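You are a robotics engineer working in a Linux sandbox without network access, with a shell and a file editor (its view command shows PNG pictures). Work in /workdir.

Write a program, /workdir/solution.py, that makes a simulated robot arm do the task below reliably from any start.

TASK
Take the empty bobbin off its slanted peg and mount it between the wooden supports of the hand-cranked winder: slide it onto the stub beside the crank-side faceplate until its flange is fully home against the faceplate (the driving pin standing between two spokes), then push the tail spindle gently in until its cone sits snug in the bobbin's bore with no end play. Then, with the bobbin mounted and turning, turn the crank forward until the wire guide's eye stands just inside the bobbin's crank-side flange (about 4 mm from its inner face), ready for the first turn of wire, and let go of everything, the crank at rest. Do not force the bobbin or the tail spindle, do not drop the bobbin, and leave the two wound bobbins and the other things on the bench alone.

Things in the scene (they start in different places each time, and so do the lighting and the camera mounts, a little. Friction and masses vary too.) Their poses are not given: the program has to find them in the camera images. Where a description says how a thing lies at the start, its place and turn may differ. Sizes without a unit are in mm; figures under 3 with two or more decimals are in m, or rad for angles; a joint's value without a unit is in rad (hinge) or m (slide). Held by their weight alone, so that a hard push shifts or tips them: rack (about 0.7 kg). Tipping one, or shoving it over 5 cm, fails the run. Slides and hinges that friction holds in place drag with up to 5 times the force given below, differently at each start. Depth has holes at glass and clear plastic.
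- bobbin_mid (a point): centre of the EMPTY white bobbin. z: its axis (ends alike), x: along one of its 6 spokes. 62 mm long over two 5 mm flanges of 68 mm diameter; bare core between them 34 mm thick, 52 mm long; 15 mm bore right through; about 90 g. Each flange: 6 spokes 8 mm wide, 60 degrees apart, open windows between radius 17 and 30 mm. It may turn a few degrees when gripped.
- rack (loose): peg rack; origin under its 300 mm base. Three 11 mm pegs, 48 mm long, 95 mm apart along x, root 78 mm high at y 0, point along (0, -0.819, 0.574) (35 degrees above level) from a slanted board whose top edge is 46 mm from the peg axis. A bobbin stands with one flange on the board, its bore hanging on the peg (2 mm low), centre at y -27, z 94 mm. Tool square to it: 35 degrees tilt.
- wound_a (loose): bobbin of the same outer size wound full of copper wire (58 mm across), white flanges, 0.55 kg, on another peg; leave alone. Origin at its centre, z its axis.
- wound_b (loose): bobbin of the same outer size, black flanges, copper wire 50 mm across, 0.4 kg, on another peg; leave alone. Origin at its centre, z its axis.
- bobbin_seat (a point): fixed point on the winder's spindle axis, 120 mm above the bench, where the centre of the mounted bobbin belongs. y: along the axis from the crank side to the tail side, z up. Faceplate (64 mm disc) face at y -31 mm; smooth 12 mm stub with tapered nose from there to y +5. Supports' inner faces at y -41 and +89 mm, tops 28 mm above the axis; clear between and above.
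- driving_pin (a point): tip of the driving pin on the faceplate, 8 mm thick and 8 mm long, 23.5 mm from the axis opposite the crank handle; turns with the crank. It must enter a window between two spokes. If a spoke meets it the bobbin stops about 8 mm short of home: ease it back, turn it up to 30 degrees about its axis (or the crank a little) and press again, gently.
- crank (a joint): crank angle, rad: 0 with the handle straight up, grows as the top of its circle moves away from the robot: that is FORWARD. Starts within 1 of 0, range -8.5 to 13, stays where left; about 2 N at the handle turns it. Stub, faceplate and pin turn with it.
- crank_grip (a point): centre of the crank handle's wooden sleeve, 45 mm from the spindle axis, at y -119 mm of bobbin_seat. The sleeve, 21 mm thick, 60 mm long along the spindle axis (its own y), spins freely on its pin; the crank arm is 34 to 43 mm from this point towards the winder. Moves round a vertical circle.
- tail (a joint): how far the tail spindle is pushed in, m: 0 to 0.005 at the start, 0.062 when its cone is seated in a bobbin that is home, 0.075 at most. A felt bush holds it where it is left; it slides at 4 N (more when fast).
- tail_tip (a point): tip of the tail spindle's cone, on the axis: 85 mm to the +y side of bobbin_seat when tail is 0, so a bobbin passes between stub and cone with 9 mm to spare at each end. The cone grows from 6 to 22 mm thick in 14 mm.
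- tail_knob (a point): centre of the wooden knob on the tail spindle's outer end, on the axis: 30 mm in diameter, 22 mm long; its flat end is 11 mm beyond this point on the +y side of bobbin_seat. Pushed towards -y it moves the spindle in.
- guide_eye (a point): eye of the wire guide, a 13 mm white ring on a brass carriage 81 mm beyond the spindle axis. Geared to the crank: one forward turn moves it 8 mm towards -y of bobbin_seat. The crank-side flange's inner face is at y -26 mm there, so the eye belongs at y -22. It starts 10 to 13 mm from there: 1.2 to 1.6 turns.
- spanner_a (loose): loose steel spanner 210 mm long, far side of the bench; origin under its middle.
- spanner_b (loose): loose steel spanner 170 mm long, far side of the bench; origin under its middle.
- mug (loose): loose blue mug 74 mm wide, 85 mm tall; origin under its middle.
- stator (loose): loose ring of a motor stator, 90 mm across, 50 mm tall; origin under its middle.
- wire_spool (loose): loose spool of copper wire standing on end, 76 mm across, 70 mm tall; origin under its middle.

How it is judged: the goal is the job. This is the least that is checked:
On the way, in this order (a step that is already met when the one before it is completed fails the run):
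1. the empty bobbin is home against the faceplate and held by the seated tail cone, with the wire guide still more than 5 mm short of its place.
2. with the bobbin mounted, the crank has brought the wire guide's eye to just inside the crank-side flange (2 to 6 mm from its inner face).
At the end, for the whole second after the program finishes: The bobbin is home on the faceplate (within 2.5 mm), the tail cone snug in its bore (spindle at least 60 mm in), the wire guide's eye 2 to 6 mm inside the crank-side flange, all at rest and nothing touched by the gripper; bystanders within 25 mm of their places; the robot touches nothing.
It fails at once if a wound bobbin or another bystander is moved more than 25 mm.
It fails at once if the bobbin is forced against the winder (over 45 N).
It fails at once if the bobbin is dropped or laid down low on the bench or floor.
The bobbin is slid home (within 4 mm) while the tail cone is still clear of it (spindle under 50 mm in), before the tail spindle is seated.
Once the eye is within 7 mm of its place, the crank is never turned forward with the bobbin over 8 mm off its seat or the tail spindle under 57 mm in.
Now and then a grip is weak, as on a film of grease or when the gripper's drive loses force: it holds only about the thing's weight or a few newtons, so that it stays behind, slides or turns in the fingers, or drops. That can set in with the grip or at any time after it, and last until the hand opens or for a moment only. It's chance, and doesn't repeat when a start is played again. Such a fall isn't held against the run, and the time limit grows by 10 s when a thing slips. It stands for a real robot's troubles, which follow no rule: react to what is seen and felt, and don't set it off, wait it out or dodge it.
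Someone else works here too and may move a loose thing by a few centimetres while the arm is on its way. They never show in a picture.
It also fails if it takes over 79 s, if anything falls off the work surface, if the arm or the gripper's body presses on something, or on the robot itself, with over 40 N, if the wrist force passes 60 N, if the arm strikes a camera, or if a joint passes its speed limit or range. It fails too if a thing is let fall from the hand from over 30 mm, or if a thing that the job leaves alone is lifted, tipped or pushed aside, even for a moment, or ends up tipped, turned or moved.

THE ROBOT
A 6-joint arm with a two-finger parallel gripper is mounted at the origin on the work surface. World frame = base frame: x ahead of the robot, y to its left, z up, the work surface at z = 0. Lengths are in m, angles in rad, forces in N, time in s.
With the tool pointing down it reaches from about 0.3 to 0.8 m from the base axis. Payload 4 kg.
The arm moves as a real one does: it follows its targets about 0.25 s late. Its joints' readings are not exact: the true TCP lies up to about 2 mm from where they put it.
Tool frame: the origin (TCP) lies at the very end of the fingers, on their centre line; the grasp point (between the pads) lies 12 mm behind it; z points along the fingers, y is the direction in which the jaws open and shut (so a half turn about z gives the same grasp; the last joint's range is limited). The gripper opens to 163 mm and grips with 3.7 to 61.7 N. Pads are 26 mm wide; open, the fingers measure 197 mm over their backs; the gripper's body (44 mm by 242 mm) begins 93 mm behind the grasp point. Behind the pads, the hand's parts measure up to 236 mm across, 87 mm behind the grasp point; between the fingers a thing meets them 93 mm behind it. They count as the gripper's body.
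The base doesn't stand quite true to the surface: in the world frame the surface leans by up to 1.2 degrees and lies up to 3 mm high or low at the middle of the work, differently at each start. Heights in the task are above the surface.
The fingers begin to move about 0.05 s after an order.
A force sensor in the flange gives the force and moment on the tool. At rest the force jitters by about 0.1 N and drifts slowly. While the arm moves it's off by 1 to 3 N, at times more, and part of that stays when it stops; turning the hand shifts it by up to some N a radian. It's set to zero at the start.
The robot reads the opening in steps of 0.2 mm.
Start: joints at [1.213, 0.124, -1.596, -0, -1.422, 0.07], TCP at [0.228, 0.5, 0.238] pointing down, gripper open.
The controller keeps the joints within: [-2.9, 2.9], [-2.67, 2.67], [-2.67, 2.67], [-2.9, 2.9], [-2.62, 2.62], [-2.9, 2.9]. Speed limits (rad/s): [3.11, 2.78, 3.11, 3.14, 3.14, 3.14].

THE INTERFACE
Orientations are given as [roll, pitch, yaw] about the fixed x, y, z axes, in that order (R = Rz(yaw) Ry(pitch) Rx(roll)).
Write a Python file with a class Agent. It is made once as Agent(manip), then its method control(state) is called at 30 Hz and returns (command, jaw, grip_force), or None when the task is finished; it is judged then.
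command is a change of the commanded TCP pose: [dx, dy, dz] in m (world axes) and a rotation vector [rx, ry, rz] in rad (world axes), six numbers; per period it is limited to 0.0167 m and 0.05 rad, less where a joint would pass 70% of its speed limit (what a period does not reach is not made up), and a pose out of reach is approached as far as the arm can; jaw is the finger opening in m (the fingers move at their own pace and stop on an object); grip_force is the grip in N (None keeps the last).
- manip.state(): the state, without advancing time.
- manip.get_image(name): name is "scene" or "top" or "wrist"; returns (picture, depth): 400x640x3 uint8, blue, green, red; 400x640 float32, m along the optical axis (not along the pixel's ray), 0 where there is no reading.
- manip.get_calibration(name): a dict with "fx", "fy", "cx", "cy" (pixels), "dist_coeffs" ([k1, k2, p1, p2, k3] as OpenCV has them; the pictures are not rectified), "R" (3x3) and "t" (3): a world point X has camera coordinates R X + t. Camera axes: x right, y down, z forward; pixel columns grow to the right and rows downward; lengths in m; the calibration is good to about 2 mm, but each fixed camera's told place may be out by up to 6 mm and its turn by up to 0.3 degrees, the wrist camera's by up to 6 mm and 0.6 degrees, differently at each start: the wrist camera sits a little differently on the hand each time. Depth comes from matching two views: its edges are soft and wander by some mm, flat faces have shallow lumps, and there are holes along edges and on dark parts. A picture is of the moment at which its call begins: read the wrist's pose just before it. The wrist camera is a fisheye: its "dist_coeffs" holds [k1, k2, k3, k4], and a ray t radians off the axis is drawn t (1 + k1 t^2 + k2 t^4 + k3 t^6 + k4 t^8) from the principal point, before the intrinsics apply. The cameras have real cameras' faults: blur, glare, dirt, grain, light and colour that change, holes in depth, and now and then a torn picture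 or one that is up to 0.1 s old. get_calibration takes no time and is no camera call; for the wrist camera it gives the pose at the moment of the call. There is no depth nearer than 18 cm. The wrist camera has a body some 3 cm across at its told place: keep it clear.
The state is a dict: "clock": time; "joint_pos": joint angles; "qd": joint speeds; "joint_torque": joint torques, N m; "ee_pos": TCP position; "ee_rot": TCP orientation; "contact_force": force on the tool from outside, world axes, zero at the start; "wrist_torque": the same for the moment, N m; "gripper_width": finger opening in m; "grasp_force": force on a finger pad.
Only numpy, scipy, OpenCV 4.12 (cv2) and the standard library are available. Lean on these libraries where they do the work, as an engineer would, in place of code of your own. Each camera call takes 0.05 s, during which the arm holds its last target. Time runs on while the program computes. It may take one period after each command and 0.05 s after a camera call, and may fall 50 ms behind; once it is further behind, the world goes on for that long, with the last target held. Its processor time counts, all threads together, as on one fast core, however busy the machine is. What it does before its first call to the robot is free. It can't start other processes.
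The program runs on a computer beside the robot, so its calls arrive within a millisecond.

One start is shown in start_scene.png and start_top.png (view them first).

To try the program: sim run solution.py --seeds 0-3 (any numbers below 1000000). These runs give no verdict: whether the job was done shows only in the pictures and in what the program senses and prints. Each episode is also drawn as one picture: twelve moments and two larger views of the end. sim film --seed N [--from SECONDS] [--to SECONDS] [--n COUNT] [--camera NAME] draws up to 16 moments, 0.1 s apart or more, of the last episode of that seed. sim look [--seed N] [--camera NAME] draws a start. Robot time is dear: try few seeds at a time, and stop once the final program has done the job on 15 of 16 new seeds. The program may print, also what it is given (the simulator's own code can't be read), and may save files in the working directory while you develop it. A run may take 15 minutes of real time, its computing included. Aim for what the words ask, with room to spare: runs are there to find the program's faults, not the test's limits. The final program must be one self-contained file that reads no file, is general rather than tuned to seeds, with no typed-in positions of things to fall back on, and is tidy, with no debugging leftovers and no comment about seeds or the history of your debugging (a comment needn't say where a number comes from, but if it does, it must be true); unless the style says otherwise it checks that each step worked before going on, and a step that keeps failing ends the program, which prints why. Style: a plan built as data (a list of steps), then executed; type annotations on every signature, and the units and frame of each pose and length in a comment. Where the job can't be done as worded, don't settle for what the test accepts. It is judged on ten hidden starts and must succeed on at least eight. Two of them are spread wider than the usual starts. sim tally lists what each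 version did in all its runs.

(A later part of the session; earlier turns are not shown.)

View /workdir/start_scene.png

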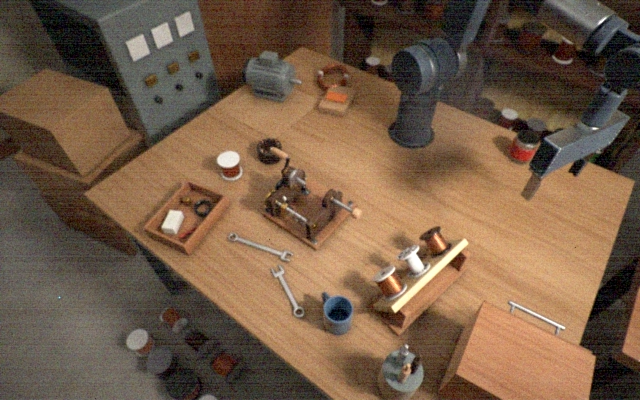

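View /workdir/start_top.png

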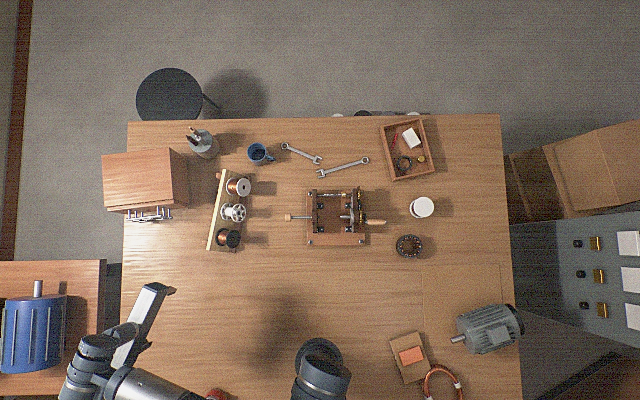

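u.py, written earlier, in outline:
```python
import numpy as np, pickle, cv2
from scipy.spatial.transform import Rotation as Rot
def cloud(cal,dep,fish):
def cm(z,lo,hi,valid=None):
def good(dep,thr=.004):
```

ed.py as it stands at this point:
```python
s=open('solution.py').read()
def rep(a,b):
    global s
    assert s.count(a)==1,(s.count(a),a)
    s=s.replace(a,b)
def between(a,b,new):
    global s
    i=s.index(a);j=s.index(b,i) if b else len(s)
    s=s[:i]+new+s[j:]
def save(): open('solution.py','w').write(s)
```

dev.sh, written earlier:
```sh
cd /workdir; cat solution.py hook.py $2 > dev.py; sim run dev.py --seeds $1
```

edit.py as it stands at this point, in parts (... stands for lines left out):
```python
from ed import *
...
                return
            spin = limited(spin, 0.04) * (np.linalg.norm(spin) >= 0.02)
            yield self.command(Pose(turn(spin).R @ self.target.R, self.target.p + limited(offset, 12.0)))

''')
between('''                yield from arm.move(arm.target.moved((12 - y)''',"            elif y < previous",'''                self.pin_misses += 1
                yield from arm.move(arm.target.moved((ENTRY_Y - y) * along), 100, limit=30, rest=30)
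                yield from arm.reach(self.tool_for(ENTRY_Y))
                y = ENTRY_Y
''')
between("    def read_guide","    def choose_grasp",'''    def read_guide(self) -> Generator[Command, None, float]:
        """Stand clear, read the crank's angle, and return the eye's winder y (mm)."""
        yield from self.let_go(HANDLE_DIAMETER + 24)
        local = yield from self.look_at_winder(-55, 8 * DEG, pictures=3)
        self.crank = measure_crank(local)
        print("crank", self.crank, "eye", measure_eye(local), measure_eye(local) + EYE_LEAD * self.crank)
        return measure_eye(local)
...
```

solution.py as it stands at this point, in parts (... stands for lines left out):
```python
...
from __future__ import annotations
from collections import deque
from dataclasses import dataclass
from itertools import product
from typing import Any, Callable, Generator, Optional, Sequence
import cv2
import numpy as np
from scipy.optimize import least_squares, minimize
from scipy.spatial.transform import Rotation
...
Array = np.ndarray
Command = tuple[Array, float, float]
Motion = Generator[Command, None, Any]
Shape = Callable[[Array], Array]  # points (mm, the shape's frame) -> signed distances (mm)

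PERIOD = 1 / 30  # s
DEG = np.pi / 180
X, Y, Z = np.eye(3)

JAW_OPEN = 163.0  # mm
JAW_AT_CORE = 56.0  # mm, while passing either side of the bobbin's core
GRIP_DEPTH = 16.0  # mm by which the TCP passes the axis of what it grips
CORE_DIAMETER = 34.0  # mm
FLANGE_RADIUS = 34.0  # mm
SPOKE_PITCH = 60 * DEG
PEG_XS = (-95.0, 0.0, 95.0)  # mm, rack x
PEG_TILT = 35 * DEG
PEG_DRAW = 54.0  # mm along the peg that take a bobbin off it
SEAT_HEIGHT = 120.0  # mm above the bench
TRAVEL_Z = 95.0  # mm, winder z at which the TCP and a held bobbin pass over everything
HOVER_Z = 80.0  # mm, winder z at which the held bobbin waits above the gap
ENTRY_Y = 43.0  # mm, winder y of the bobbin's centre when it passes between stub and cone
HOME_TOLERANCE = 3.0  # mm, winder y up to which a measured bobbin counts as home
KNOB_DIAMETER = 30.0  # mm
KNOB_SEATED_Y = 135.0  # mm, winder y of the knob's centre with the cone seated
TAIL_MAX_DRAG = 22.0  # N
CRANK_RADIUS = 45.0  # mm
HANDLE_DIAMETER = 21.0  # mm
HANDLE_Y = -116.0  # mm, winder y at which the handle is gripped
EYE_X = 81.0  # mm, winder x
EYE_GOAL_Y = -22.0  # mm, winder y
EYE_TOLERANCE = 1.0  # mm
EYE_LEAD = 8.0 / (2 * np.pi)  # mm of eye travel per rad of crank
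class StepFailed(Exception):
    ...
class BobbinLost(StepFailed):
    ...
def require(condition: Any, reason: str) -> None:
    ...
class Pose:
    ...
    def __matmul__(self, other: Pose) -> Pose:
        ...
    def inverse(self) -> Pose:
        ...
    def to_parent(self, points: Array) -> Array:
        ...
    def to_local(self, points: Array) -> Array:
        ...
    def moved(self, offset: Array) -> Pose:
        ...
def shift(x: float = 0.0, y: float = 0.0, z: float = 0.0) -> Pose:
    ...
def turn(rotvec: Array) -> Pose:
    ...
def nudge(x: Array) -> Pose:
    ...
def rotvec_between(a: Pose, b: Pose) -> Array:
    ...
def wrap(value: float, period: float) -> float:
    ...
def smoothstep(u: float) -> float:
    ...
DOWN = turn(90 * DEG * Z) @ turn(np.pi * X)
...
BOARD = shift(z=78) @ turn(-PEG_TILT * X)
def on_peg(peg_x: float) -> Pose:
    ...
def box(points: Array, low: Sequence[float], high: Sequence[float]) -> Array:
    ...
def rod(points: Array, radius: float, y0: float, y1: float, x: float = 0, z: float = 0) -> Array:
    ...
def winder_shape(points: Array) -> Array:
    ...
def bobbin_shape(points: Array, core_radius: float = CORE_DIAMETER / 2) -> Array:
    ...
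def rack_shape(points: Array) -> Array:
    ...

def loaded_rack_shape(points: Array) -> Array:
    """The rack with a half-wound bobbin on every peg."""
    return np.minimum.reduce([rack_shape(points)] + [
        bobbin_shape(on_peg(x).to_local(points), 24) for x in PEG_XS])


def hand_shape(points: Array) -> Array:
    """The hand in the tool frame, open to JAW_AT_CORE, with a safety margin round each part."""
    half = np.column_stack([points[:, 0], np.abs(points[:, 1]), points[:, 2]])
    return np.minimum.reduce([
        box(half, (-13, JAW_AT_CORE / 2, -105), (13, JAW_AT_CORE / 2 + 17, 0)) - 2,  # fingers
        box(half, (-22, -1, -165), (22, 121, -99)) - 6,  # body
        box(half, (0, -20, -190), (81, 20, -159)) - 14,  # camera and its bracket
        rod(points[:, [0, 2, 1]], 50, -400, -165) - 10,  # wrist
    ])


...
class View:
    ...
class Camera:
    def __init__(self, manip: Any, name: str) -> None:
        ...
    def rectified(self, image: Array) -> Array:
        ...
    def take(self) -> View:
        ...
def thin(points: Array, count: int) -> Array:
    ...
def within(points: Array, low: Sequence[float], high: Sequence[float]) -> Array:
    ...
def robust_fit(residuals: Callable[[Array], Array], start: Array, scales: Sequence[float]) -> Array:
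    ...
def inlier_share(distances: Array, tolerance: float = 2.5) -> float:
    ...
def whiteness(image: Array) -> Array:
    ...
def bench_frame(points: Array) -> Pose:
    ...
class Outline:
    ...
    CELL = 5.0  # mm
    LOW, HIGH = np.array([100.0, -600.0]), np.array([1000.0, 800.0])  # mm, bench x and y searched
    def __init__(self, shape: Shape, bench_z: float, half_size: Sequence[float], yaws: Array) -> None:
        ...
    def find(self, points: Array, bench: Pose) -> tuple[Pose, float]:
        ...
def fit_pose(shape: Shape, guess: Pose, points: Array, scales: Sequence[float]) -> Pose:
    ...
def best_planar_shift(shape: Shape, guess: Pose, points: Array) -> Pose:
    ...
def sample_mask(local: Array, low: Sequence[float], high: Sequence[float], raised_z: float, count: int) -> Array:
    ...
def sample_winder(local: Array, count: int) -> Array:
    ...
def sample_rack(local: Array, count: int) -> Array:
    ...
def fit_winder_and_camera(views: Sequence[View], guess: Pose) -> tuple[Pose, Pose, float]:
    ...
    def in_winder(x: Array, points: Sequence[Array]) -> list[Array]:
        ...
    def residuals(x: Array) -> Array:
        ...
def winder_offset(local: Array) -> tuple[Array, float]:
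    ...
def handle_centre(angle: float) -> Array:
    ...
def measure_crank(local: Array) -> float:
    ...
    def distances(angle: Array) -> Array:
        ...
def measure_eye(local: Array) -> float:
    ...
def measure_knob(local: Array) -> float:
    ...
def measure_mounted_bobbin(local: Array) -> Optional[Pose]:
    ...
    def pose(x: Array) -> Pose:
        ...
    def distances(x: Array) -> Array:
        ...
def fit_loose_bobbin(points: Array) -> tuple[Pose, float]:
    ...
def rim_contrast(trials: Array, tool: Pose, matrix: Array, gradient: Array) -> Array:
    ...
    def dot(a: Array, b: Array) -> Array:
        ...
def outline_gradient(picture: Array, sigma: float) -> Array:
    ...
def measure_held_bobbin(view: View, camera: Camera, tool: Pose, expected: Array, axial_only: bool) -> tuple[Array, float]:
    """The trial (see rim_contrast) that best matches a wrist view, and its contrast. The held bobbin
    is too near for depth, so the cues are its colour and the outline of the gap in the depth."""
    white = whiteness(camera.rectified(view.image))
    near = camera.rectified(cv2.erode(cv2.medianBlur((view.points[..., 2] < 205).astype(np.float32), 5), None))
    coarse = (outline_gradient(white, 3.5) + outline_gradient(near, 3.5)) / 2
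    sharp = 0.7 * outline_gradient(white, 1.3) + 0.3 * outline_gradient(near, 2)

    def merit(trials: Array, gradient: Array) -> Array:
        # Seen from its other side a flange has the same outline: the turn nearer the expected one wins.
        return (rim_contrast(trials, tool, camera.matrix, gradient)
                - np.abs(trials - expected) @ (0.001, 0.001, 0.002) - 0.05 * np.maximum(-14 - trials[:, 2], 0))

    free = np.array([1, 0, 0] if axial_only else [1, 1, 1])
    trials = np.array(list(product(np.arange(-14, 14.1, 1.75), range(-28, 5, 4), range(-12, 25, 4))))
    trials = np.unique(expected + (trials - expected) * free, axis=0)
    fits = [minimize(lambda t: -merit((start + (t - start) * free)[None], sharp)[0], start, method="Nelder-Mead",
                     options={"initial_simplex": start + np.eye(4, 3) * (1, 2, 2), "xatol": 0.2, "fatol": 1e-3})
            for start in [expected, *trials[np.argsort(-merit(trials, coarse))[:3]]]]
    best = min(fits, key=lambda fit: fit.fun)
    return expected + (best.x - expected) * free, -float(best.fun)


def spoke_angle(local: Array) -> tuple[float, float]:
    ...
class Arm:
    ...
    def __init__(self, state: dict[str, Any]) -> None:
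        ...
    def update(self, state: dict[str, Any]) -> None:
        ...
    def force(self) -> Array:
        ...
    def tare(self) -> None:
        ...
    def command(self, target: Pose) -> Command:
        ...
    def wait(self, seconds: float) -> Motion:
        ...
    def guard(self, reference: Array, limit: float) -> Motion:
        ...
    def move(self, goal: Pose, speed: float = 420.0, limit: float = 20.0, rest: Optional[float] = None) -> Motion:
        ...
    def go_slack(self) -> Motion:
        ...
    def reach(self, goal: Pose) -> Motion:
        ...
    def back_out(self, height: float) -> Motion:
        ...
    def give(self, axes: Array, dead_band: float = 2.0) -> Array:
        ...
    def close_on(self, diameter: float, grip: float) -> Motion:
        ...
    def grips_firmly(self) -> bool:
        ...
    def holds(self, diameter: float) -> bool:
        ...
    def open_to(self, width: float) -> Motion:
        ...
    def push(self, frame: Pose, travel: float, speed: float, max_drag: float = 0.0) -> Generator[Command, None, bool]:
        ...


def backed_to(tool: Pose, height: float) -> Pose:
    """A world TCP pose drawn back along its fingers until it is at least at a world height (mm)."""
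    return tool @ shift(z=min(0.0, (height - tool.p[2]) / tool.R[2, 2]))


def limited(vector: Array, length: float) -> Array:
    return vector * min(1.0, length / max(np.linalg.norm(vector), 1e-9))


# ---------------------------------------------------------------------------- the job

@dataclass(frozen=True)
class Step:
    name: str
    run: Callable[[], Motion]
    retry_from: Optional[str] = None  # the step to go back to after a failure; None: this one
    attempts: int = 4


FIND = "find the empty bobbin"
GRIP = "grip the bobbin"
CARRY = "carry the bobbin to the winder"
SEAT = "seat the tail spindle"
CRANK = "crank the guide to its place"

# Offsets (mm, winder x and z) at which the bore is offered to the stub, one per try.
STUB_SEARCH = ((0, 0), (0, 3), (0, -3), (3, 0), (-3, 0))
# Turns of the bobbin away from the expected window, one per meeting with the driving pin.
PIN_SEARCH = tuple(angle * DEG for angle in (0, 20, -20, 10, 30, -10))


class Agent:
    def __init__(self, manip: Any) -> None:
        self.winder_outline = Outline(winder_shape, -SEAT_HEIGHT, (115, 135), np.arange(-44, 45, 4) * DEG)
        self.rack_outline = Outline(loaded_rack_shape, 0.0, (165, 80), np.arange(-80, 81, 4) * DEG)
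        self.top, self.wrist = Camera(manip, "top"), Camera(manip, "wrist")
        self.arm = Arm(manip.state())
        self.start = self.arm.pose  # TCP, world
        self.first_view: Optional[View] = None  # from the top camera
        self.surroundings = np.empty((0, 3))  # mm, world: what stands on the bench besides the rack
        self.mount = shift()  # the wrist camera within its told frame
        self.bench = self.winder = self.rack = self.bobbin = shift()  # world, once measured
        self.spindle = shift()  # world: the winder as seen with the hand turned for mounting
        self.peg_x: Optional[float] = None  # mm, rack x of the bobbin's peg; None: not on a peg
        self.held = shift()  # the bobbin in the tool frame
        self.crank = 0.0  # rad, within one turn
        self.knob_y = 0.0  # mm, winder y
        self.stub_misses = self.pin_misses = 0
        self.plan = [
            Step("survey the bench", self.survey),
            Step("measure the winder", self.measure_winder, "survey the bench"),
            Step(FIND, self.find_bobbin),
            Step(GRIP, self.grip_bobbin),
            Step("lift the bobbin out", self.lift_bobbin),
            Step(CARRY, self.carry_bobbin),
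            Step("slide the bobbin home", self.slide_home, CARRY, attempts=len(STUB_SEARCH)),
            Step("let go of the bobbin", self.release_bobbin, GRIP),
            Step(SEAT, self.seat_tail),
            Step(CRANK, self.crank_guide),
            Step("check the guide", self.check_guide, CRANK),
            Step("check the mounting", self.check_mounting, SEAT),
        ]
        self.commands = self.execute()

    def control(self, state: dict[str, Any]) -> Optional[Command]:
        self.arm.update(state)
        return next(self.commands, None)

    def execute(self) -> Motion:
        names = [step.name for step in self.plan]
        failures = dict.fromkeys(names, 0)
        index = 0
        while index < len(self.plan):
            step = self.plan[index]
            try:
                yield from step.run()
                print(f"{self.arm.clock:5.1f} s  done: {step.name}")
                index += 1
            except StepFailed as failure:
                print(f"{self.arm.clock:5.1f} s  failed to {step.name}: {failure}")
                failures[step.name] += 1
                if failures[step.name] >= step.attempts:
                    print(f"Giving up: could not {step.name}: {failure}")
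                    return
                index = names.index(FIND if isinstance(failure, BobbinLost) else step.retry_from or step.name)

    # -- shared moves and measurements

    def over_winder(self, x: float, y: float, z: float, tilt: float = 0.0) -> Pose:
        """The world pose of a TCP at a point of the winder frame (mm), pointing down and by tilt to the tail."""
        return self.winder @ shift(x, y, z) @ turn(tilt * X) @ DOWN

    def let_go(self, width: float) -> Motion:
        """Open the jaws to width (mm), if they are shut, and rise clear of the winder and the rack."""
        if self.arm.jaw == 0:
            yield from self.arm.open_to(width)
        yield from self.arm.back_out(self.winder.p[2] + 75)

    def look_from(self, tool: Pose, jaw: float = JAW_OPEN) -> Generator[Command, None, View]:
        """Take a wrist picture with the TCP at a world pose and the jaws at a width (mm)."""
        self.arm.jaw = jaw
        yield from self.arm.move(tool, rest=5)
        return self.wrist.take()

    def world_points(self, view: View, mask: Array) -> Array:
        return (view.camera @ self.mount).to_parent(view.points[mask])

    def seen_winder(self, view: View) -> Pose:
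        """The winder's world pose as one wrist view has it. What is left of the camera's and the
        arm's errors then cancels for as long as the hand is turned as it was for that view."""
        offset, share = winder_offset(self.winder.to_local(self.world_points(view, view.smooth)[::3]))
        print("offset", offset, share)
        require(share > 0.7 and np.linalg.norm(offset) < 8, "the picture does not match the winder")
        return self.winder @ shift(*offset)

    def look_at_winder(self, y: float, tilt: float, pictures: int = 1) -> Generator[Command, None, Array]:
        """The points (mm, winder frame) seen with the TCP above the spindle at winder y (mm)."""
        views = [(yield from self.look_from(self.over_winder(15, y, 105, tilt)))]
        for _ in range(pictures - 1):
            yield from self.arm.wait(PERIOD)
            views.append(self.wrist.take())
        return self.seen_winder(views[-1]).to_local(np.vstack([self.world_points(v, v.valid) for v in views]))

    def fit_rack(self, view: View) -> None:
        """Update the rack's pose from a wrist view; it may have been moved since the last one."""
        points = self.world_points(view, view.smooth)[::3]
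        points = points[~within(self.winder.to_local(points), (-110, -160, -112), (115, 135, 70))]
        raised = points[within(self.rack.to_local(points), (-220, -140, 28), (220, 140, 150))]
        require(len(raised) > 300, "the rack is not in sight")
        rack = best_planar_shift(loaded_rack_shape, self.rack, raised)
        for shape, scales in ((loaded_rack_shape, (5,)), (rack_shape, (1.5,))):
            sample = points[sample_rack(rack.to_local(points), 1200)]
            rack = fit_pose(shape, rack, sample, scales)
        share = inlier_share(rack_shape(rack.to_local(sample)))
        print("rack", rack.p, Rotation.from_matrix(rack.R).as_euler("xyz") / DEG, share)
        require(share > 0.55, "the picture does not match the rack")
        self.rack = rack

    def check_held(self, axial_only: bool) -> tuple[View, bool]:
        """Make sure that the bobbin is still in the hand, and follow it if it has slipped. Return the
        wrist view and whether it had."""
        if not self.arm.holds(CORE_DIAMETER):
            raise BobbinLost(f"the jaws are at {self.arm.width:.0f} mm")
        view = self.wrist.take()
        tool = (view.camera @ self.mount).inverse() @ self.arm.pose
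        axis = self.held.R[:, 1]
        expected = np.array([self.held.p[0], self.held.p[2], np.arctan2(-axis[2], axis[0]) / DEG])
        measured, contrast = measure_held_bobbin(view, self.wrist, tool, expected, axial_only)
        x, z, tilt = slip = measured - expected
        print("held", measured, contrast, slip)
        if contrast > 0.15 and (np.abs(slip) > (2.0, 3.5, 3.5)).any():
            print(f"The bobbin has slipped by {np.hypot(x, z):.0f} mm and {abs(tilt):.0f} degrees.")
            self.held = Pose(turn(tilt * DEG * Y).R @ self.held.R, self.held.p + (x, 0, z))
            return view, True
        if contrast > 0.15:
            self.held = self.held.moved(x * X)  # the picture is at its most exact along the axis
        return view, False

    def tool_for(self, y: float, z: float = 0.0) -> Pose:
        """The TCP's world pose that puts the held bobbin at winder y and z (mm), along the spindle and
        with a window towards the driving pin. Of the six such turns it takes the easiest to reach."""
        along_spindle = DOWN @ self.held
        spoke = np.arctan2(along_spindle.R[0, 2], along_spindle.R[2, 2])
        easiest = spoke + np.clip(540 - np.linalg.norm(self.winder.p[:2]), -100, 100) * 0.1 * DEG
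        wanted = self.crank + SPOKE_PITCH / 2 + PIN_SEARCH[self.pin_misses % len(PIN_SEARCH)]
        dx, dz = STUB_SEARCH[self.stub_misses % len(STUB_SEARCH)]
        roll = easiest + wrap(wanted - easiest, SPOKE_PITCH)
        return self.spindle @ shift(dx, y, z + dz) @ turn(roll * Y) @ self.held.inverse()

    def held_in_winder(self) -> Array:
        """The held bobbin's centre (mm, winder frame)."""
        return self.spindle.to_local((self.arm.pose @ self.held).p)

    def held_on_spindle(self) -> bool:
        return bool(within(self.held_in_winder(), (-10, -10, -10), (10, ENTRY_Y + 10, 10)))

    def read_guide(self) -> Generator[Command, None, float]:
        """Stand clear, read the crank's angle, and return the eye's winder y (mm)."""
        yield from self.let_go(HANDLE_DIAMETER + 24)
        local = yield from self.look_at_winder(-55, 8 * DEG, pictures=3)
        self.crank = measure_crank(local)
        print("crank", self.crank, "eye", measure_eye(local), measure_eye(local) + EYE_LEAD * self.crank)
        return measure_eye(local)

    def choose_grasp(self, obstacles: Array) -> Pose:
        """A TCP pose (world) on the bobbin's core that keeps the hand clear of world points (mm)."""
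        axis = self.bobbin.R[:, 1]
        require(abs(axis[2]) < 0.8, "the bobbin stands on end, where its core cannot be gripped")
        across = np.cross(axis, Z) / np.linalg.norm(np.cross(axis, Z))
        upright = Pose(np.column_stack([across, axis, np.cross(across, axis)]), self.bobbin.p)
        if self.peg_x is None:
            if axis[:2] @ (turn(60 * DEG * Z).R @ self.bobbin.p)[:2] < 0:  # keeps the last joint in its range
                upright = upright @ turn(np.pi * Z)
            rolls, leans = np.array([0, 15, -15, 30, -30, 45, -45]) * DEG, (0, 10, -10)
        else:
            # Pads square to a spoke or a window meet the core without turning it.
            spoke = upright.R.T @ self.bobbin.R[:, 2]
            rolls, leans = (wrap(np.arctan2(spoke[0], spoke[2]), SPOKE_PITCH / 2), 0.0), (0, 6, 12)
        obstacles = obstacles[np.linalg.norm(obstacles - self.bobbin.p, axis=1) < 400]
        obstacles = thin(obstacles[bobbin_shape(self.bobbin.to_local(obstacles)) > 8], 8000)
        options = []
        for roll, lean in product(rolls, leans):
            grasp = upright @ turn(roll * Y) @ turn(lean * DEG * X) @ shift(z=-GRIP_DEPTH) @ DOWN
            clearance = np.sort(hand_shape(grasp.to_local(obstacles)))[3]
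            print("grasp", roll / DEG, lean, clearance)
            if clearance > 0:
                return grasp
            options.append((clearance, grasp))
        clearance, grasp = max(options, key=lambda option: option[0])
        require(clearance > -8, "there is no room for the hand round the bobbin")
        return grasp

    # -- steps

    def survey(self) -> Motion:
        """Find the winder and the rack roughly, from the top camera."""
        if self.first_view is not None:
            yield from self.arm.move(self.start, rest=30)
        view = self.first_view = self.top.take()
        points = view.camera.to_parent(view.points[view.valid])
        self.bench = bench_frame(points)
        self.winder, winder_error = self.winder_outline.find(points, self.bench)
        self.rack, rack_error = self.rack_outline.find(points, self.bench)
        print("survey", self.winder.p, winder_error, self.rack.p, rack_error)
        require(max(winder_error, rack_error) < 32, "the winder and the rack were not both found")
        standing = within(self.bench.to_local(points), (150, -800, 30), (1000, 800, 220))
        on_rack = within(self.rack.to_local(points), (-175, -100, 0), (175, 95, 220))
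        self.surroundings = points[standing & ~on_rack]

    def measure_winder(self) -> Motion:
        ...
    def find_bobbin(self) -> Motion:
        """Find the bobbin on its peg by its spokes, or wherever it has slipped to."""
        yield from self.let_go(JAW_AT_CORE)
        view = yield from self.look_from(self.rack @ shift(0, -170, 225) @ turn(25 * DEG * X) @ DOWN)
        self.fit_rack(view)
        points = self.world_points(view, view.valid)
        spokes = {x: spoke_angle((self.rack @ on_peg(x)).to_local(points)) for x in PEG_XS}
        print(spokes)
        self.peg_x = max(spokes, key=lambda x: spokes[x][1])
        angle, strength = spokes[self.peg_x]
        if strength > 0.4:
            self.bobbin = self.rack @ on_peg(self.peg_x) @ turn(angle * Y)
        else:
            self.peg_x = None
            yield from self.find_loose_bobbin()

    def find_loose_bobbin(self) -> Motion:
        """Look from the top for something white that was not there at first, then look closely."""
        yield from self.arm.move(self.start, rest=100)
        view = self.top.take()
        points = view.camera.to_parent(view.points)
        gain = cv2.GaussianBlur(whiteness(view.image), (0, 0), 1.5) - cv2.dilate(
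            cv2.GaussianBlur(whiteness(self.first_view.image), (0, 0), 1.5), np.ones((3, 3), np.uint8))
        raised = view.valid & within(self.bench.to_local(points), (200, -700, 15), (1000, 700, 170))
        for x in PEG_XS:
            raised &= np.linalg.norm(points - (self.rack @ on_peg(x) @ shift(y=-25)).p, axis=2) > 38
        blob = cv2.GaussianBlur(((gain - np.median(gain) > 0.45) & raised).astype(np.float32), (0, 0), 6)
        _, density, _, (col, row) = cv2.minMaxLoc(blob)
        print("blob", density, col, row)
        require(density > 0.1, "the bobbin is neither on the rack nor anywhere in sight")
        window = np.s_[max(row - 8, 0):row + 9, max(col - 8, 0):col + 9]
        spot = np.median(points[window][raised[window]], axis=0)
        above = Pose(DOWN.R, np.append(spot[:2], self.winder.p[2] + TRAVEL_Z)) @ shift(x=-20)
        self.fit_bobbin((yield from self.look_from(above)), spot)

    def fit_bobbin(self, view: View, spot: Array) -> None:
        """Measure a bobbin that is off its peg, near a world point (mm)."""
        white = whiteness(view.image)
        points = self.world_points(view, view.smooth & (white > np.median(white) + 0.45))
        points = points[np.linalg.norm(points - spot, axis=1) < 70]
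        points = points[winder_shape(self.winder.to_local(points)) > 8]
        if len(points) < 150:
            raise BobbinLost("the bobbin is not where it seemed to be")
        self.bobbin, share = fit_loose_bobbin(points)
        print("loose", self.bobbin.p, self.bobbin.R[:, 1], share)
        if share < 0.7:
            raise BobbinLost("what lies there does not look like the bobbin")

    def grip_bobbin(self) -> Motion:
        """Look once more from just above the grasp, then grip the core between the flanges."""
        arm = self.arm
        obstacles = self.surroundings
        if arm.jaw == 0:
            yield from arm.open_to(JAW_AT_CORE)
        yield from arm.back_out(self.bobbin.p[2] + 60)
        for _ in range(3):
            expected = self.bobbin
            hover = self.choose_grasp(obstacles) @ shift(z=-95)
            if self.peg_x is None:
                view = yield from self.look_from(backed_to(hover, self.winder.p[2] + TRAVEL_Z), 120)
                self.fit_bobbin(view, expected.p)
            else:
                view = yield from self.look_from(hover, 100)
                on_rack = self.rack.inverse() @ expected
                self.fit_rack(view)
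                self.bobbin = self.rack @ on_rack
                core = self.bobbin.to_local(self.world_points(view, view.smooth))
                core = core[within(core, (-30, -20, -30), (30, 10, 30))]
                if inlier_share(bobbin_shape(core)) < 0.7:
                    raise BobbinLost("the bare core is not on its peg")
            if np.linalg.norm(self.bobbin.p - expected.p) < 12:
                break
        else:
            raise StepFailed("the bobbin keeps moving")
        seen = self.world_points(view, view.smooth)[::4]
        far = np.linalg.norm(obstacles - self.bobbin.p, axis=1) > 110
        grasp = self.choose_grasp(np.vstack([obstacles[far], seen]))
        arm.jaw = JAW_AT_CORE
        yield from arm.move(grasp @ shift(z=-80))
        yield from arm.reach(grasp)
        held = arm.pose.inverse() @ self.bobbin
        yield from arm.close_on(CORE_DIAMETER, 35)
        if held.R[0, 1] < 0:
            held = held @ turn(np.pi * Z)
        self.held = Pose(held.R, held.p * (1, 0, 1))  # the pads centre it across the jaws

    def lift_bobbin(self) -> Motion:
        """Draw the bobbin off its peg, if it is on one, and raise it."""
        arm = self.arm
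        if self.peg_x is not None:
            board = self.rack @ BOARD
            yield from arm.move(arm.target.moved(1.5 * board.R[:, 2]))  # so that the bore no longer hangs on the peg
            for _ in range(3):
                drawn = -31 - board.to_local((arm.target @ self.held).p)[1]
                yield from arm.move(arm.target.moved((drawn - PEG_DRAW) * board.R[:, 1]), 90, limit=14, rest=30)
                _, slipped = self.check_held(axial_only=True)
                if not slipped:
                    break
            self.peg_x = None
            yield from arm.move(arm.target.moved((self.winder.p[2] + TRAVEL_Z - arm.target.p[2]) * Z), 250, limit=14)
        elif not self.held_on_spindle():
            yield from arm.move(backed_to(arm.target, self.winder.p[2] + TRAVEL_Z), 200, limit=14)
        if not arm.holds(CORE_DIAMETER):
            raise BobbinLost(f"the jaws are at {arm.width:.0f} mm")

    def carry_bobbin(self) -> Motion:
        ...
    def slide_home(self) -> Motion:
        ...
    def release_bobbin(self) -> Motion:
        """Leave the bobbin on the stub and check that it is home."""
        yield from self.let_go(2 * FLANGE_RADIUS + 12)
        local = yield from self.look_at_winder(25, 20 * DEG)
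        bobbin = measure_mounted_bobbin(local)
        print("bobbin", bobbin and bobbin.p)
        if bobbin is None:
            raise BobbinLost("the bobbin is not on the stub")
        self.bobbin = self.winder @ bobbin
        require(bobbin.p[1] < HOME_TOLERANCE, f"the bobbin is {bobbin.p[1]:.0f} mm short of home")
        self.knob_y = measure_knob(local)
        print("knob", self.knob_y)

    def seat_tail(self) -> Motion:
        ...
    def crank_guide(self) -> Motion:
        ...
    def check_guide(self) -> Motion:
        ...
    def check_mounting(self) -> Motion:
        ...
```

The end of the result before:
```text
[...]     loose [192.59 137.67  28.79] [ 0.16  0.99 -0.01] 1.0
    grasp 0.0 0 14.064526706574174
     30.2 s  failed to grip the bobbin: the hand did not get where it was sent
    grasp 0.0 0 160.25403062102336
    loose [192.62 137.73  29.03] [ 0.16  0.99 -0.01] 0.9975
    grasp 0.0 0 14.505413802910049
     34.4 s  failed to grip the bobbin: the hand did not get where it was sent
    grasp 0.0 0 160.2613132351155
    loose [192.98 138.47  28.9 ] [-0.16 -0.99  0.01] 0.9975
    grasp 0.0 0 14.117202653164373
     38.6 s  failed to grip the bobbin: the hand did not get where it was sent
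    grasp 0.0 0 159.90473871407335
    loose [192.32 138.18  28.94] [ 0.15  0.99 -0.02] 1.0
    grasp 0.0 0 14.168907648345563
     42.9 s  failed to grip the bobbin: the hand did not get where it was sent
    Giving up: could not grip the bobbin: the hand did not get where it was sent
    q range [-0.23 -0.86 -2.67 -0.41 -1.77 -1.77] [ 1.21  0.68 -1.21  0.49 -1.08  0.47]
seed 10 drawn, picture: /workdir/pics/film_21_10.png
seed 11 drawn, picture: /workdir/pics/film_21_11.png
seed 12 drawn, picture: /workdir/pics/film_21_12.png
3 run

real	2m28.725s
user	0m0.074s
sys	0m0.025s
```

```bash
cd /workdir; python3 - <<'E'
from u import *
import glob
ims=[]
for f in sorted(glob.glob('data/r_*')):
    d=pickle.load(open(f,'rb'));V=d['views']
    k=[i for i,v in enumerate(V) if v['name']=='top'][1]
    ims.append(np.hstack([V[i]['image'] for i in (k-1,k,k+1)]))
cv2.imwrite('m.png',np.vstack(ims))
E
sim film --seed 12 --from 17.9 --to 24 --n 12 --camera scene
```

View /workdir/m.png

```text
picture: /workdir/pics/part_1_12.png
```

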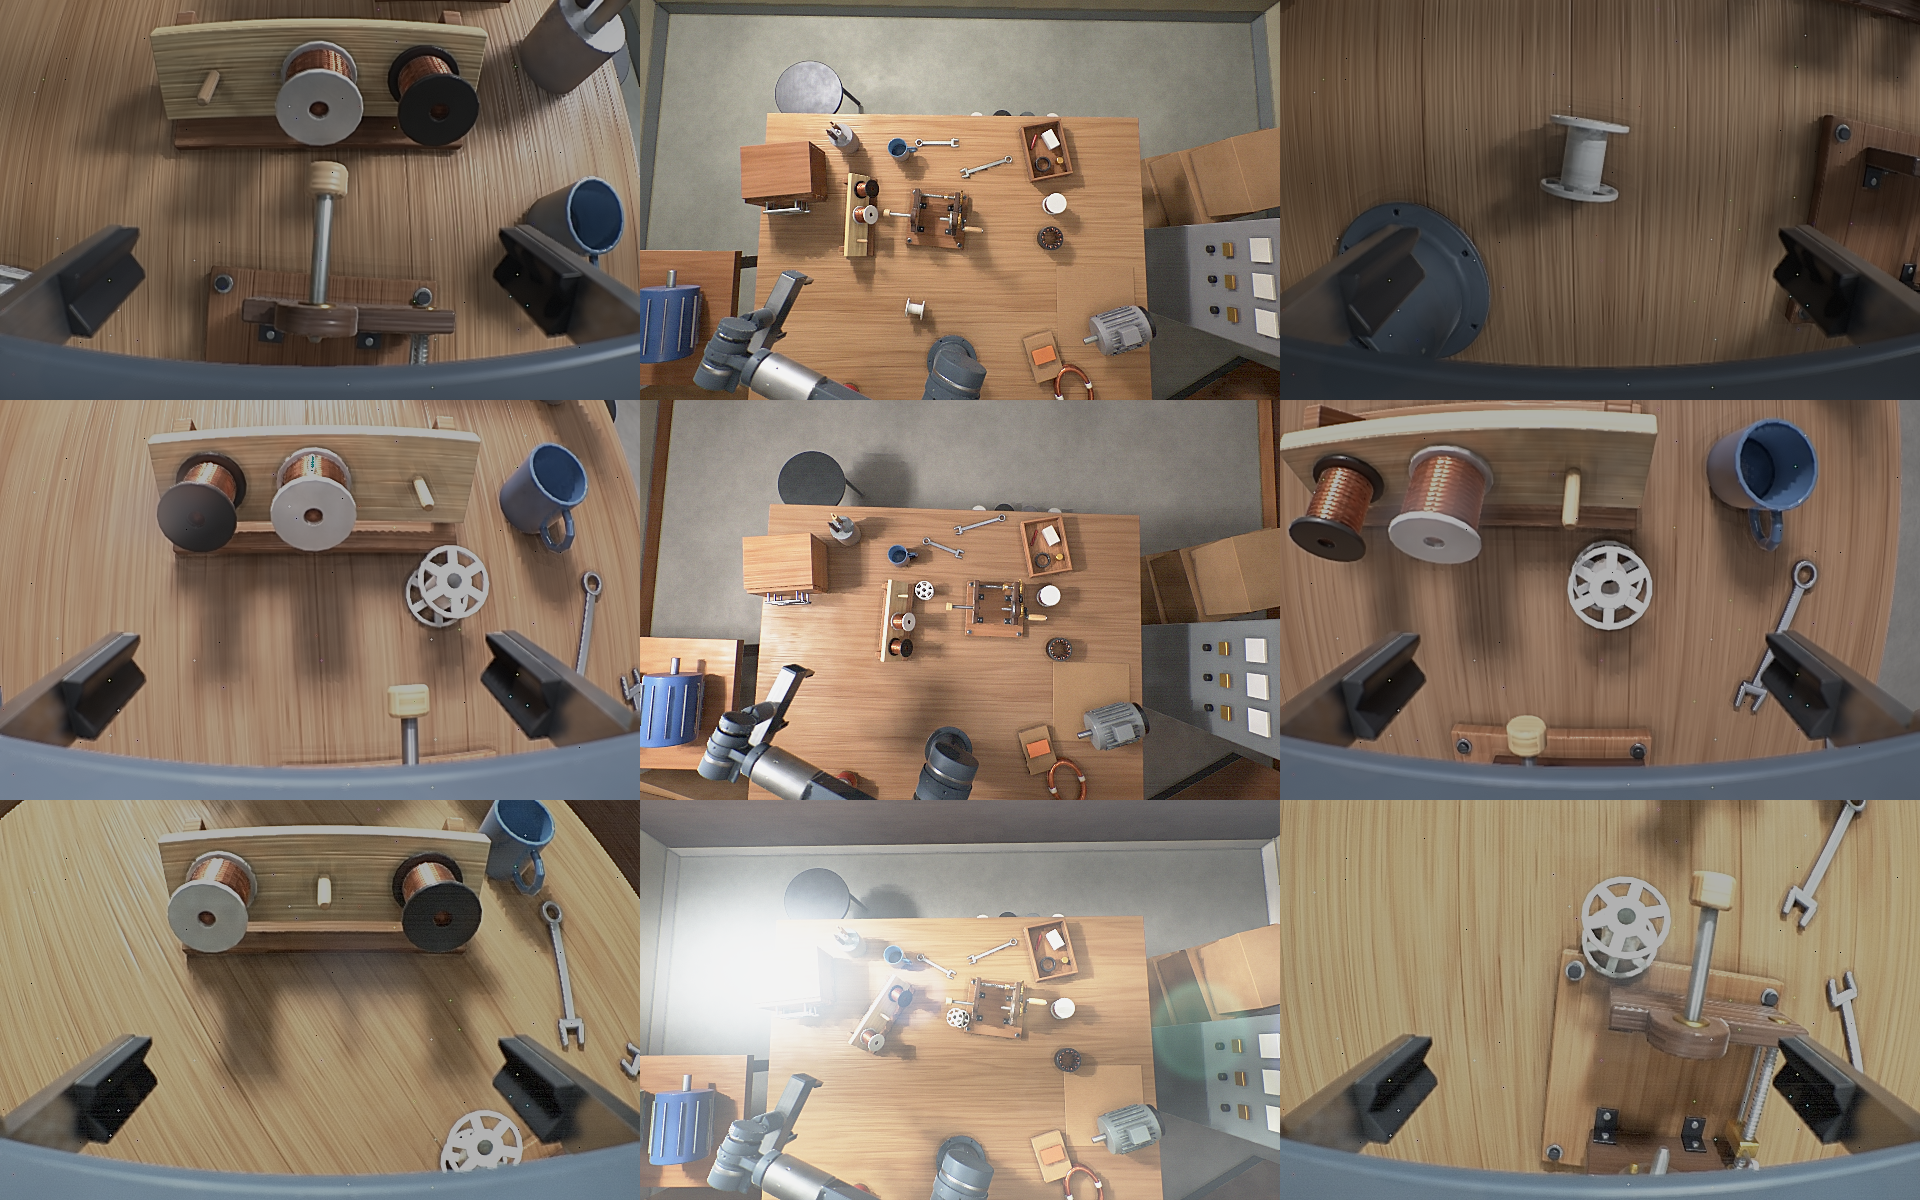

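```bash
cd /workdir; cat > edit.py <<'E'
from ed import *
rep("JAW_AT_CORE = 56.0  # mm, while passing either side of the bobbin's core\n","JAW_GAP = 22.0  # mm by which the jaws are wider than the part of the bobbin that they pass\n")
between("def hand_shape","        box(half, (-22",'''def hand_shape(points: Array, jaw: float) -> Array:
    """The hand in the tool frame, its jaws at a width (mm), with a safety margin round each part."""
    half = np.column_stack([points[:, 0], np.abs(points[:, 1]), points[:, 2]])
    return np.minimum.reduce([
        box(half, (-13, jaw / 2, -105), (13, jaw / 2 + 17, 0)) - 2,  # fingers
''')
rep("def limited(",'''def comfortable(tool: Pose) -> bool:
    """Whether the arm takes a world TCP pose well within its joints' ranges."""
    wrist = tool.to_parent(-335 * Z)
    heading = wrap(np.arctan2(tool.R[1, 0], tool.R[0, 0]) - np.arctan2(wrist[1], wrist[0]), 2 * np.pi)
    return bool(tool.R[2, 2] < -0.55 and 310 < np.linalg.norm(wrist - 285 * Z) < 815
                and np.hypot(*wrist[:2]) > 230 and -65 * DEG < heading < 135 * DEG)


def limited(''')
between("    def choose_grasp","    # -- steps",'''    def grasp_options(self) -> tuple[list[Pose], float]:
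        """TCP poses (world) for gripping the bobbin, the best first, and its diameter there (mm).
        The grip is on the core, or on the upper flange's rim if the bobbin stands on end."""
        axis = self.bobbin.R[:, 1]
        if abs(axis[2]) > 0.75:
            top_up = self.bobbin @ turn((axis[2] < 0) * np.pi * Z)
            # These approaches put a window at the driving pin with the hand about upright.
            rolls = [(k - 0.5) * SPOKE_PITCH - self.crank + off * DEG for off in (0, 12, -12) for k in range(6)]
            options = [top_up @ turn(roll * Y) @ shift(y=28.5) @ turn(-45 * DEG * X) @ shift(z=-12) @ DOWN
                       for roll in rolls]
            return [tool for tool in options if comfortable(tool)], 2 * FLANGE_RADIUS
        across = np.cross(axis, Z) / np.linalg.norm(np.cross(axis, Z))
        upright = Pose(np.column_stack([across, axis, np.cross(across, axis)]), self.bobbin.p)
        if self.peg_x is None:
            ways = product(np.array([0, 15, -15, 30, -30, 45, -45]) * DEG, (0, -12, 12), (0, np.pi))
        else:
            # Pads square to a spoke or a window meet the core without turning it.
            spoke = upright.R.T @ self.bobbin.R[:, 2]
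            ways = product((wrap(np.arctan2(spoke[0], spoke[2]), SPOKE_PITCH / 2), 0.0), (0, 6, 12), (0,))
        options = [upright @ turn(flip * Z) @ turn(roll * Y) @ turn(lean * DEG * X) @ shift(z=-GRIP_DEPTH) @ DOWN
                   for roll, lean, flip in ways]
        return [tool for tool in options if self.peg_x is not None or comfortable(tool)], CORE_DIAMETER

    def choose_grasp(self, obstacles: Array) -> Pose:
        """The first grasp (TCP, world) that keeps the hand clear of world points (mm), else the roomiest."""
        options, self.grip_width = self.grasp_options()
        require(options, "the bobbin lies out of reach")
        obstacles = obstacles[np.linalg.norm(obstacles - self.bobbin.p, axis=1) < 400]
        obstacles = thin(obstacles[bobbin_shape(self.bobbin.to_local(obstacles)) > 8], 6000)
        clearances = []
        for tool in options:
            clearances.append(np.sort(hand_shape(tool.to_local(obstacles), self.grip_width + JAW_GAP))[3])
            if clearances[-1] > 0:
                break
        print("grasp", np.array(clearances), len(options), options[int(np.argmax(clearances))].R[:, 2])
        require(max(clearances) > -6, "there is no room for the hand round the bobbin")
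        return options[int(np.argmax(clearances))]

    def require_held(self) -> None:
        if not self.arm.holds(self.grip_width):
            raise BobbinLost(f"the bobbin has left the jaws, which are at {self.arm.width:.0f} mm")

''')
rep('''        if not self.arm.holds(CORE_DIAMETER):
            raise BobbinLost(f"the jaws are at {self.arm.width:.0f} mm")
''','''        self.require_held()
''')
rep('''        if not arm.holds(CORE_DIAMETER):
            raise BobbinLost(f"the jaws are at {arm.width:.0f} mm")
''','''        self.require_held()
''')
rep("        self.held = shift()  # the bobbin in the tool frame\n","        self.held = shift()  # the bobbin in the tool frame\n        self.grip_width = CORE_DIAMETER  # mm, the bobbin's diameter where it is gripped\n")
between("        along_spindle = DOWN","        wanted =",'''        hand = np.arctan2(-self.held.R[2, 0], -self.held.R[2, 2])  # round the bobbin's axis, from a spoke
        easiest = np.clip(540 - np.linalg.norm(self.winder.p[:2]), -100, 100) * 0.1 * DEG - hand
''')
rep("yield from self.let_go(JAW_AT_CORE)","yield from self.let_go(self.grip_width + JAW_GAP)")
rep("arm.open_to(JAW_AT_CORE)","arm.open_to(self.grip_width + JAW_GAP)")
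rep("arm.jaw = JAW_AT_CORE","arm.jaw = self.grip_width + JAW_GAP")
rep("arm.close_on(CORE_DIAMETER, 35)","arm.close_on(self.grip_width, 35)")
rep("self.let_go(2 * FLANGE_RADIUS + 12)","self.let_go(2 * FLANGE_RADIUS + JAW_GAP)")
rep('''            raise BobbinLost("what lies there does not look like the bobbin")
''','''            raise BobbinLost("what lies there does not look like the bobbin")
        top_down = self.bobbin @ turn((self.bobbin.R[2, 1] > 0) * np.pi * Z)
        angle, _ = spoke_angle(top_down.to_local(self.world_points(view, view.valid)))
        self.bobbin = top_down @ turn(angle * Y)
''')
rep("        self.held = Pose(held.R, held.p * (1, 0, 1))  # the pads centre it across the jaws\n","        self.held = Pose(held.R, held.p * (1, 0, 1))  # the pads centre it across the jaws\n        self.stub_misses = self.pin_misses = 0\n")
rep('''            yield from arm.move(backed_to(arm.target, self.winder.p[2] + TRAVEL_Z), 200, limit=14)
''','''            yield from arm.move(backed_to(arm.target, self.winder.p[2] + TRAVEL_Z + 35), 250, limit=14)
            heading = np.arctan2(arm.target.R[1, 0], arm.target.R[0, 0])
            yield from arm.move(Pose((turn(heading * Z) @ turn(np.pi * X)).R, arm.target.p))
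''')
rep('''        yield from arm.reach(self.tool_for(ENTRY_Y))

    def slide_home''','''        yield from arm.reach(self.tool_for(ENTRY_Y))
        self.require_held()

    def slide_home''')
rep('''    trials = np.array(list(product(np.arange(-14, 14.1, 1.75), range(-28, 5, 4), range(-12, 25, 4))))
    trials = np.unique(expected + (trials - expected) * free, axis=0)
''','''    slips = np.array(list(product(np.arange(-14, 14.1, 1.75), range(-12, 21, 4), range(-16, 25, 4))))
    trials = expected + np.unique(slips * free, axis=0)
''')
rep('''backed_to(hover, self.winder.p[2] + TRAVEL_Z), 120)''','''backed_to(hover, self.winder.p[2] + 70), 130)''')
rep('''        above = Pose(DOWN.R, np.append(spot[:2], self.winder.p[2] + TRAVEL_Z)) @ shift(x=-20)
''','''        station = spot[:2] * np.clip(np.hypot(*spot[:2]), 340, 740) / np.hypot(*spot[:2])
        above = Pose(DOWN.R, np.append(station, self.winder.p[2] + TRAVEL_Z)) @ shift(x=-20)
''')
rep("(200, -700, 15), (1000, 700, 170)","(100, -700, 15), (1000, 700, 170)")
rep("(150, -800, 30), (1000, 800, 220)","(-200, -800, 30), (1000, 800, 220)")
save()
E
python3 edit.py; time bash dev.sh 10-12 inj.py > o2.txt; grep -v "rack \[\|{-95" o2.txt
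```

```text
seed 10: ran (32.33 s, 0.27 s of it while the program computed)
  peaks (forces smoothed over 0.04 s; joint_speed as a share of its limit): {'wrist_N': 2.12, 'joint_speed': 0.7}
  printed:
    survey [ 549.01 -188.37  121.9 ] 25.393657684326172 [492.47 212.52   5.65] 13.536325454711914
      0.0 s  done: survey the bench
    /workdir/data/r_549_-188.pkl
    winder [ 544.84 -187.04  121.23] [ 0.38  0.73 -1.  ] [ 3.05 -3.61 -2.44] 0.9573333333333334
      8.3 s  done: measure the winder
     10.3 s  done: find the empty bobbin
    grasp [81.86] 6 [-0.04 -0.57 -0.82]
    grasp [19.58] 6 [-0.04 -0.57 -0.82]
     14.6 s  done: grip the bobbin
    held [  0.84 -14.98  -0.05] 0.3014870054329056 [0.84 0.   0.  ]
    INJECT 0 16.2917 [580.1  120.21 132.17]
     16.6 s  failed to lift the bobbin out: the bobbin has left the jaws, which are at 40 mm
    blob 0.48259779810905457 285 190
    loose [608.48 108.26  33.27] [ 0.02 -0.    1.  ] 0.9875
     23.5 s  done: find the empty bobbin
    grasp [-8.76 26.77] 8 [ 0.62 -0.32 -0.72]
    loose [603.99 100.36  34.27] [ 0. -0.  1.] 0.8425
    grasp [-17.19 -10.95  -9.77 -26.02 -14.    -9.59 -11.33 -22.17] 8 [ 0.69 -0.13 -0.71]
     26.6 s  failed to grip the bobbin: there is no room for the hand round the bobbin
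    grasp [-14.94  -0.27  -8.52 -22.79  -3.05   0.51] 8 [ 0.69 -0.13 -0.71]
    loose [604.2  100.57  34.4 ] [ 0.01 -0.01  1.  ] 0.925
    grasp [-10.22  -8.85 -18.29 -23.51 -11.33  -6.65 -10.32 -11.86 -25.13] 9 [-0.43  0.57 -0.7 ]
     27.9 s  failed to grip the bobbin: there is no room for the hand round the bobbin
    grasp [-7.33  0.07] 9 [ 0.4   0.58 -0.71]
    loose [606.79  98.29  33.64] [-0.01 -0.02  1.  ] 0.94
    grasp [-23.16 -12.57 -10.79 -27.05 -15.5  -10.14 -10.18 -20.89] 8 [ 0.71 -0.08 -0.7 ]
     30.0 s  failed to grip the bobbin: there is no room for the hand round the bobbin
    grasp [-19.86  -3.91  -4.95 -23.23  -8.06  -6.17  -3.8  -18.45] 8 [ 0.44  0.57 -0.69]
    loose [605.46  98.69  33.63] [ 0.01 -0.02  1.  ] 0.91
    grasp [-23.02 -11.01  -9.67 -26.28 -14.77  -9.62 -10.28 -20.71] 8 [ 0.69 -0.08 -0.71]
     30.9 s  failed to grip the bobbin: there is no room for the hand round the bobbin
    Giving up: could not grip the bobbin: there is no room for the hand round the bobbin
    q range [-0.57 -0.67 -2.57 -0.89 -1.71 -2.14] [ 1.21  0.71 -1.16  0.65 -0.54  1.69]
seed 11: ran (79.68 s, 0.5 s of it while the program computed)
  peaks (forces smoothed over 0.04 s; joint_speed as a share of its limit): {'wrist_N': 19.58, 'joint_speed': 0.6}
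  printed:
    survey [ 561.94 -161.6   114.11] 22.355985641479492 [547.5 302.5  -9.4] 15.587087631225586
      0.0 s  done: survey the bench
    /workdir/data/r_562_-162.pkl
    winder [ 565.36 -157.71  118.66] [-0.36 -0.48 -7.59] [-1.45 -4.99 -0.69] 0.942
      8.2 s  done: measure the winder
     10.3 s  done: find the empty bobbin
    grasp [76.43] 6 [-0.31 -0.49 -0.82]
    grasp [19.58] 6 [-0.31 -0.49 -0.82]
     14.7 s  done: grip the bobbin
    held [  1.72 -15.26  -0.03] 0.2572129046235916 [1.72 0.   0.  ]
     16.8 s  done: lift the bobbin out
    INJECT 1 17.3917 [525.27 142.45 206.66]
     18.7 s  failed to carry the bobbin to the winder: the bobbin has left the jaws, which are at 0 mm
    blob 0.17252030968666077 279 220
    loose [525.03 137.04  30.46] [-0.03  1.    0.01] 1.0
     25.4 s  done: find the empty bobbin
    grasp [69.66] 21 [-0.    0.01 -1.  ]
    loose [525.28 136.6   30.08] [-0.    1.   -0.01] 1.0
    grasp [13.78] 21 [ 0.   -0.01 -1.  ]
     28.9 s  done: grip the bobbin
     30.5 s  done: lift the bobbin out
    held [  0.91 -10.55   0.14] 0.356720792046845 [1.43 3.86 0.2 ]
    The bobbin has slipped by 4 mm and 0 degrees.
    held [  0.9  -10.35   0.31] 0.36667474474845113 [-0.01  0.2   0.17]
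    offset [-0.3  -0.01 -0.26] 0.94
     34.3 s  done: carry the bobbin to the winder
    push 43.04734227970852 43.04822071997898 6.868872445888511 0.0 True
    held [  0.84 -10.55   0.14] 0.35357220492994723 [-0.06  0.    0.  ]
    stopped at [ 0.49 -0.09 -1.5 ] [-2.77  0.39  3.05]
     37.9 s  done: slide the bobbin home
    offset [-0.22  0.43 -0.02] 0.967
    bobbin [ 0.    4.7  -3.26]
     40.1 s  failed to let go of the bobbin: the bobbin is 5 mm short of home
    grasp [25.58] 22 [-0.02 -0.14 -0.99]
    loose [ 565.61 -154.37  115.59] [ 0.12  0.98 -0.14] 1.0
    grasp [26.85] 22 [-0.02 -0.14 -0.99]
     43.6 s  done: grip the bobbin
     43.6 s  done: lift the bobbin out
    held [  0.71 -13.93   0.37] 0.32613188319190367 [0.68 0.55 0.4 ]
    offset [ 0.03 -0.79 -0.33] 0.955
     47.7 s  done: carry the bobbin to the winder
    push 43.03775032696645 43.1162173730103 7.10428856660877 0.0 True
    held [  0.84 -14.48  -0.03] 0.30764079502281216 [0.14 0.   0.  ]
    stopped at [-0.02  0.17  0.26] [-0.88  0.13  1.35]
     51.4 s  done: slide the bobbin home
    offset [-0.57  0.43 -0.03] 0.9585
    bobbin [ 0.    1.07 -2.39]
    knob 195.44025962895878
     53.8 s  done: let go of the bobbin
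    push 61.53106223762128 60.440259628958785 18.36595619462074 11.728768056564725 True
    offset [-0.08  0.65 -0.02] 0.8895
    knob 134.31757847454801
     63.0 s  done: seat the tail spindle
    offset [-0.12 -0.69 -0.16] 0.953
    crank 0.7778493548791809 eye -11.328001742361128 -10.337613183882219
     74.6 s  done: crank the guide to its place
    offset [ 0.07 -0.65 -0.16] 0.95
    crank -3.125185110481795 eye -21.516810383680877 -25.495919650963828
    The eye is 4.5 mm inside the flange.
     76.9 s  done: check the guide
    offset [-0.34  0.4  -0.04] 0.88
    final [ 0.   -0.19 -0.58] 134.1284657456555
     78.3 s  done: check the mounting
    q range [-0.54 -0.38 -2.1  -0.5  -2.03 -2.01] [ 1.21  1.03 -0.66  0.47 -0.98  0.07]
seed 12: ran (32.23 s, 0.37 s of it while the program computed)
  peaks (forces smoothed over 0.04 s; joint_speed as a share of its limit): {'wrist_N': 47.22, 'joint_speed': 0.62}
  printed:
    survey [525.81  48.28 115.1 ] 23.192039489746094 [542.47 362.52  -6.68] 14.633530616760254
      0.0 s  done: survey the bench
    /workdir/data/r_526_48.pkl
    winder [521.82  44.31 120.04] [-0.53 -0.87 -5.09] [-0.91  0.03  5.76] 0.96
      7.5 s  done: measure the winder
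      9.3 s  done: find the empty bobbin
    grasp [67.7] 6 [ 0.   -0.58 -0.81]
    grasp [18.86] 6 [ 0.   -0.58 -0.81]
     13.6 s  done: grip the bobbin
    held [  0.49 -15.09  -0.06] 0.21004998544160325 [0.51 0.   0.  ]
     15.6 s  done: lift the bobbin out
    held [  0.89 -15.24   0.47] 0.35488813405127523 [ 0.4  -0.15  0.53]
    offset [-0.53  0.23 -0.19] 0.95
    INJECT 2 18.025 [520.1   87.12 132.51]
     18.6 s  failed to carry the bobbin to the winder: the bobbin has left the jaws, which are at 19 mm
    blob 0.5279679298400879 291 222
    loose [512.71  79.57  53.22] [ 0.16  0.99 -0.01] 0.9975
     25.6 s  done: find the empty bobbin
    grasp [13.61] 20 [-0.   -0.01 -1.  ]
    loose [512.33  80.15  53.21] [ 0.15  0.99 -0.  ] 1.0
    grasp [13.45] 20 [-0. -0. -1.]
     29.4 s  done: grip the bobbin
     30.1 s  failed to lift the bobbin out: the hand met something with over 14 N
     30.3 s  failed to lift the bobbin out: the hand met something with over 14 N
     30.8 s  failed to lift the bobbin out: the hand met something with over 14 N
     30.9 s  failed to lift the bobbin out: the hand met something with over 14 N
    Giving up: could not lift the bobbin out: the hand met something with over 14 N
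    q range [-0.23 -0.22 -2.01 -0.41 -1.77 -1.77] [ 1.21  0.69 -1.21  0.49 -1.02  0.47]
seed 10 drawn, picture: /workdir/pics/film_24_10.png
seed 11 drawn, picture: /workdir/pics/film_24_11.png
seed 12 drawn, picture: /workdir/pics/film_24_12.png
3 run

real	5m24.987s
user	0m0.058s
sys	0m0.029s
```

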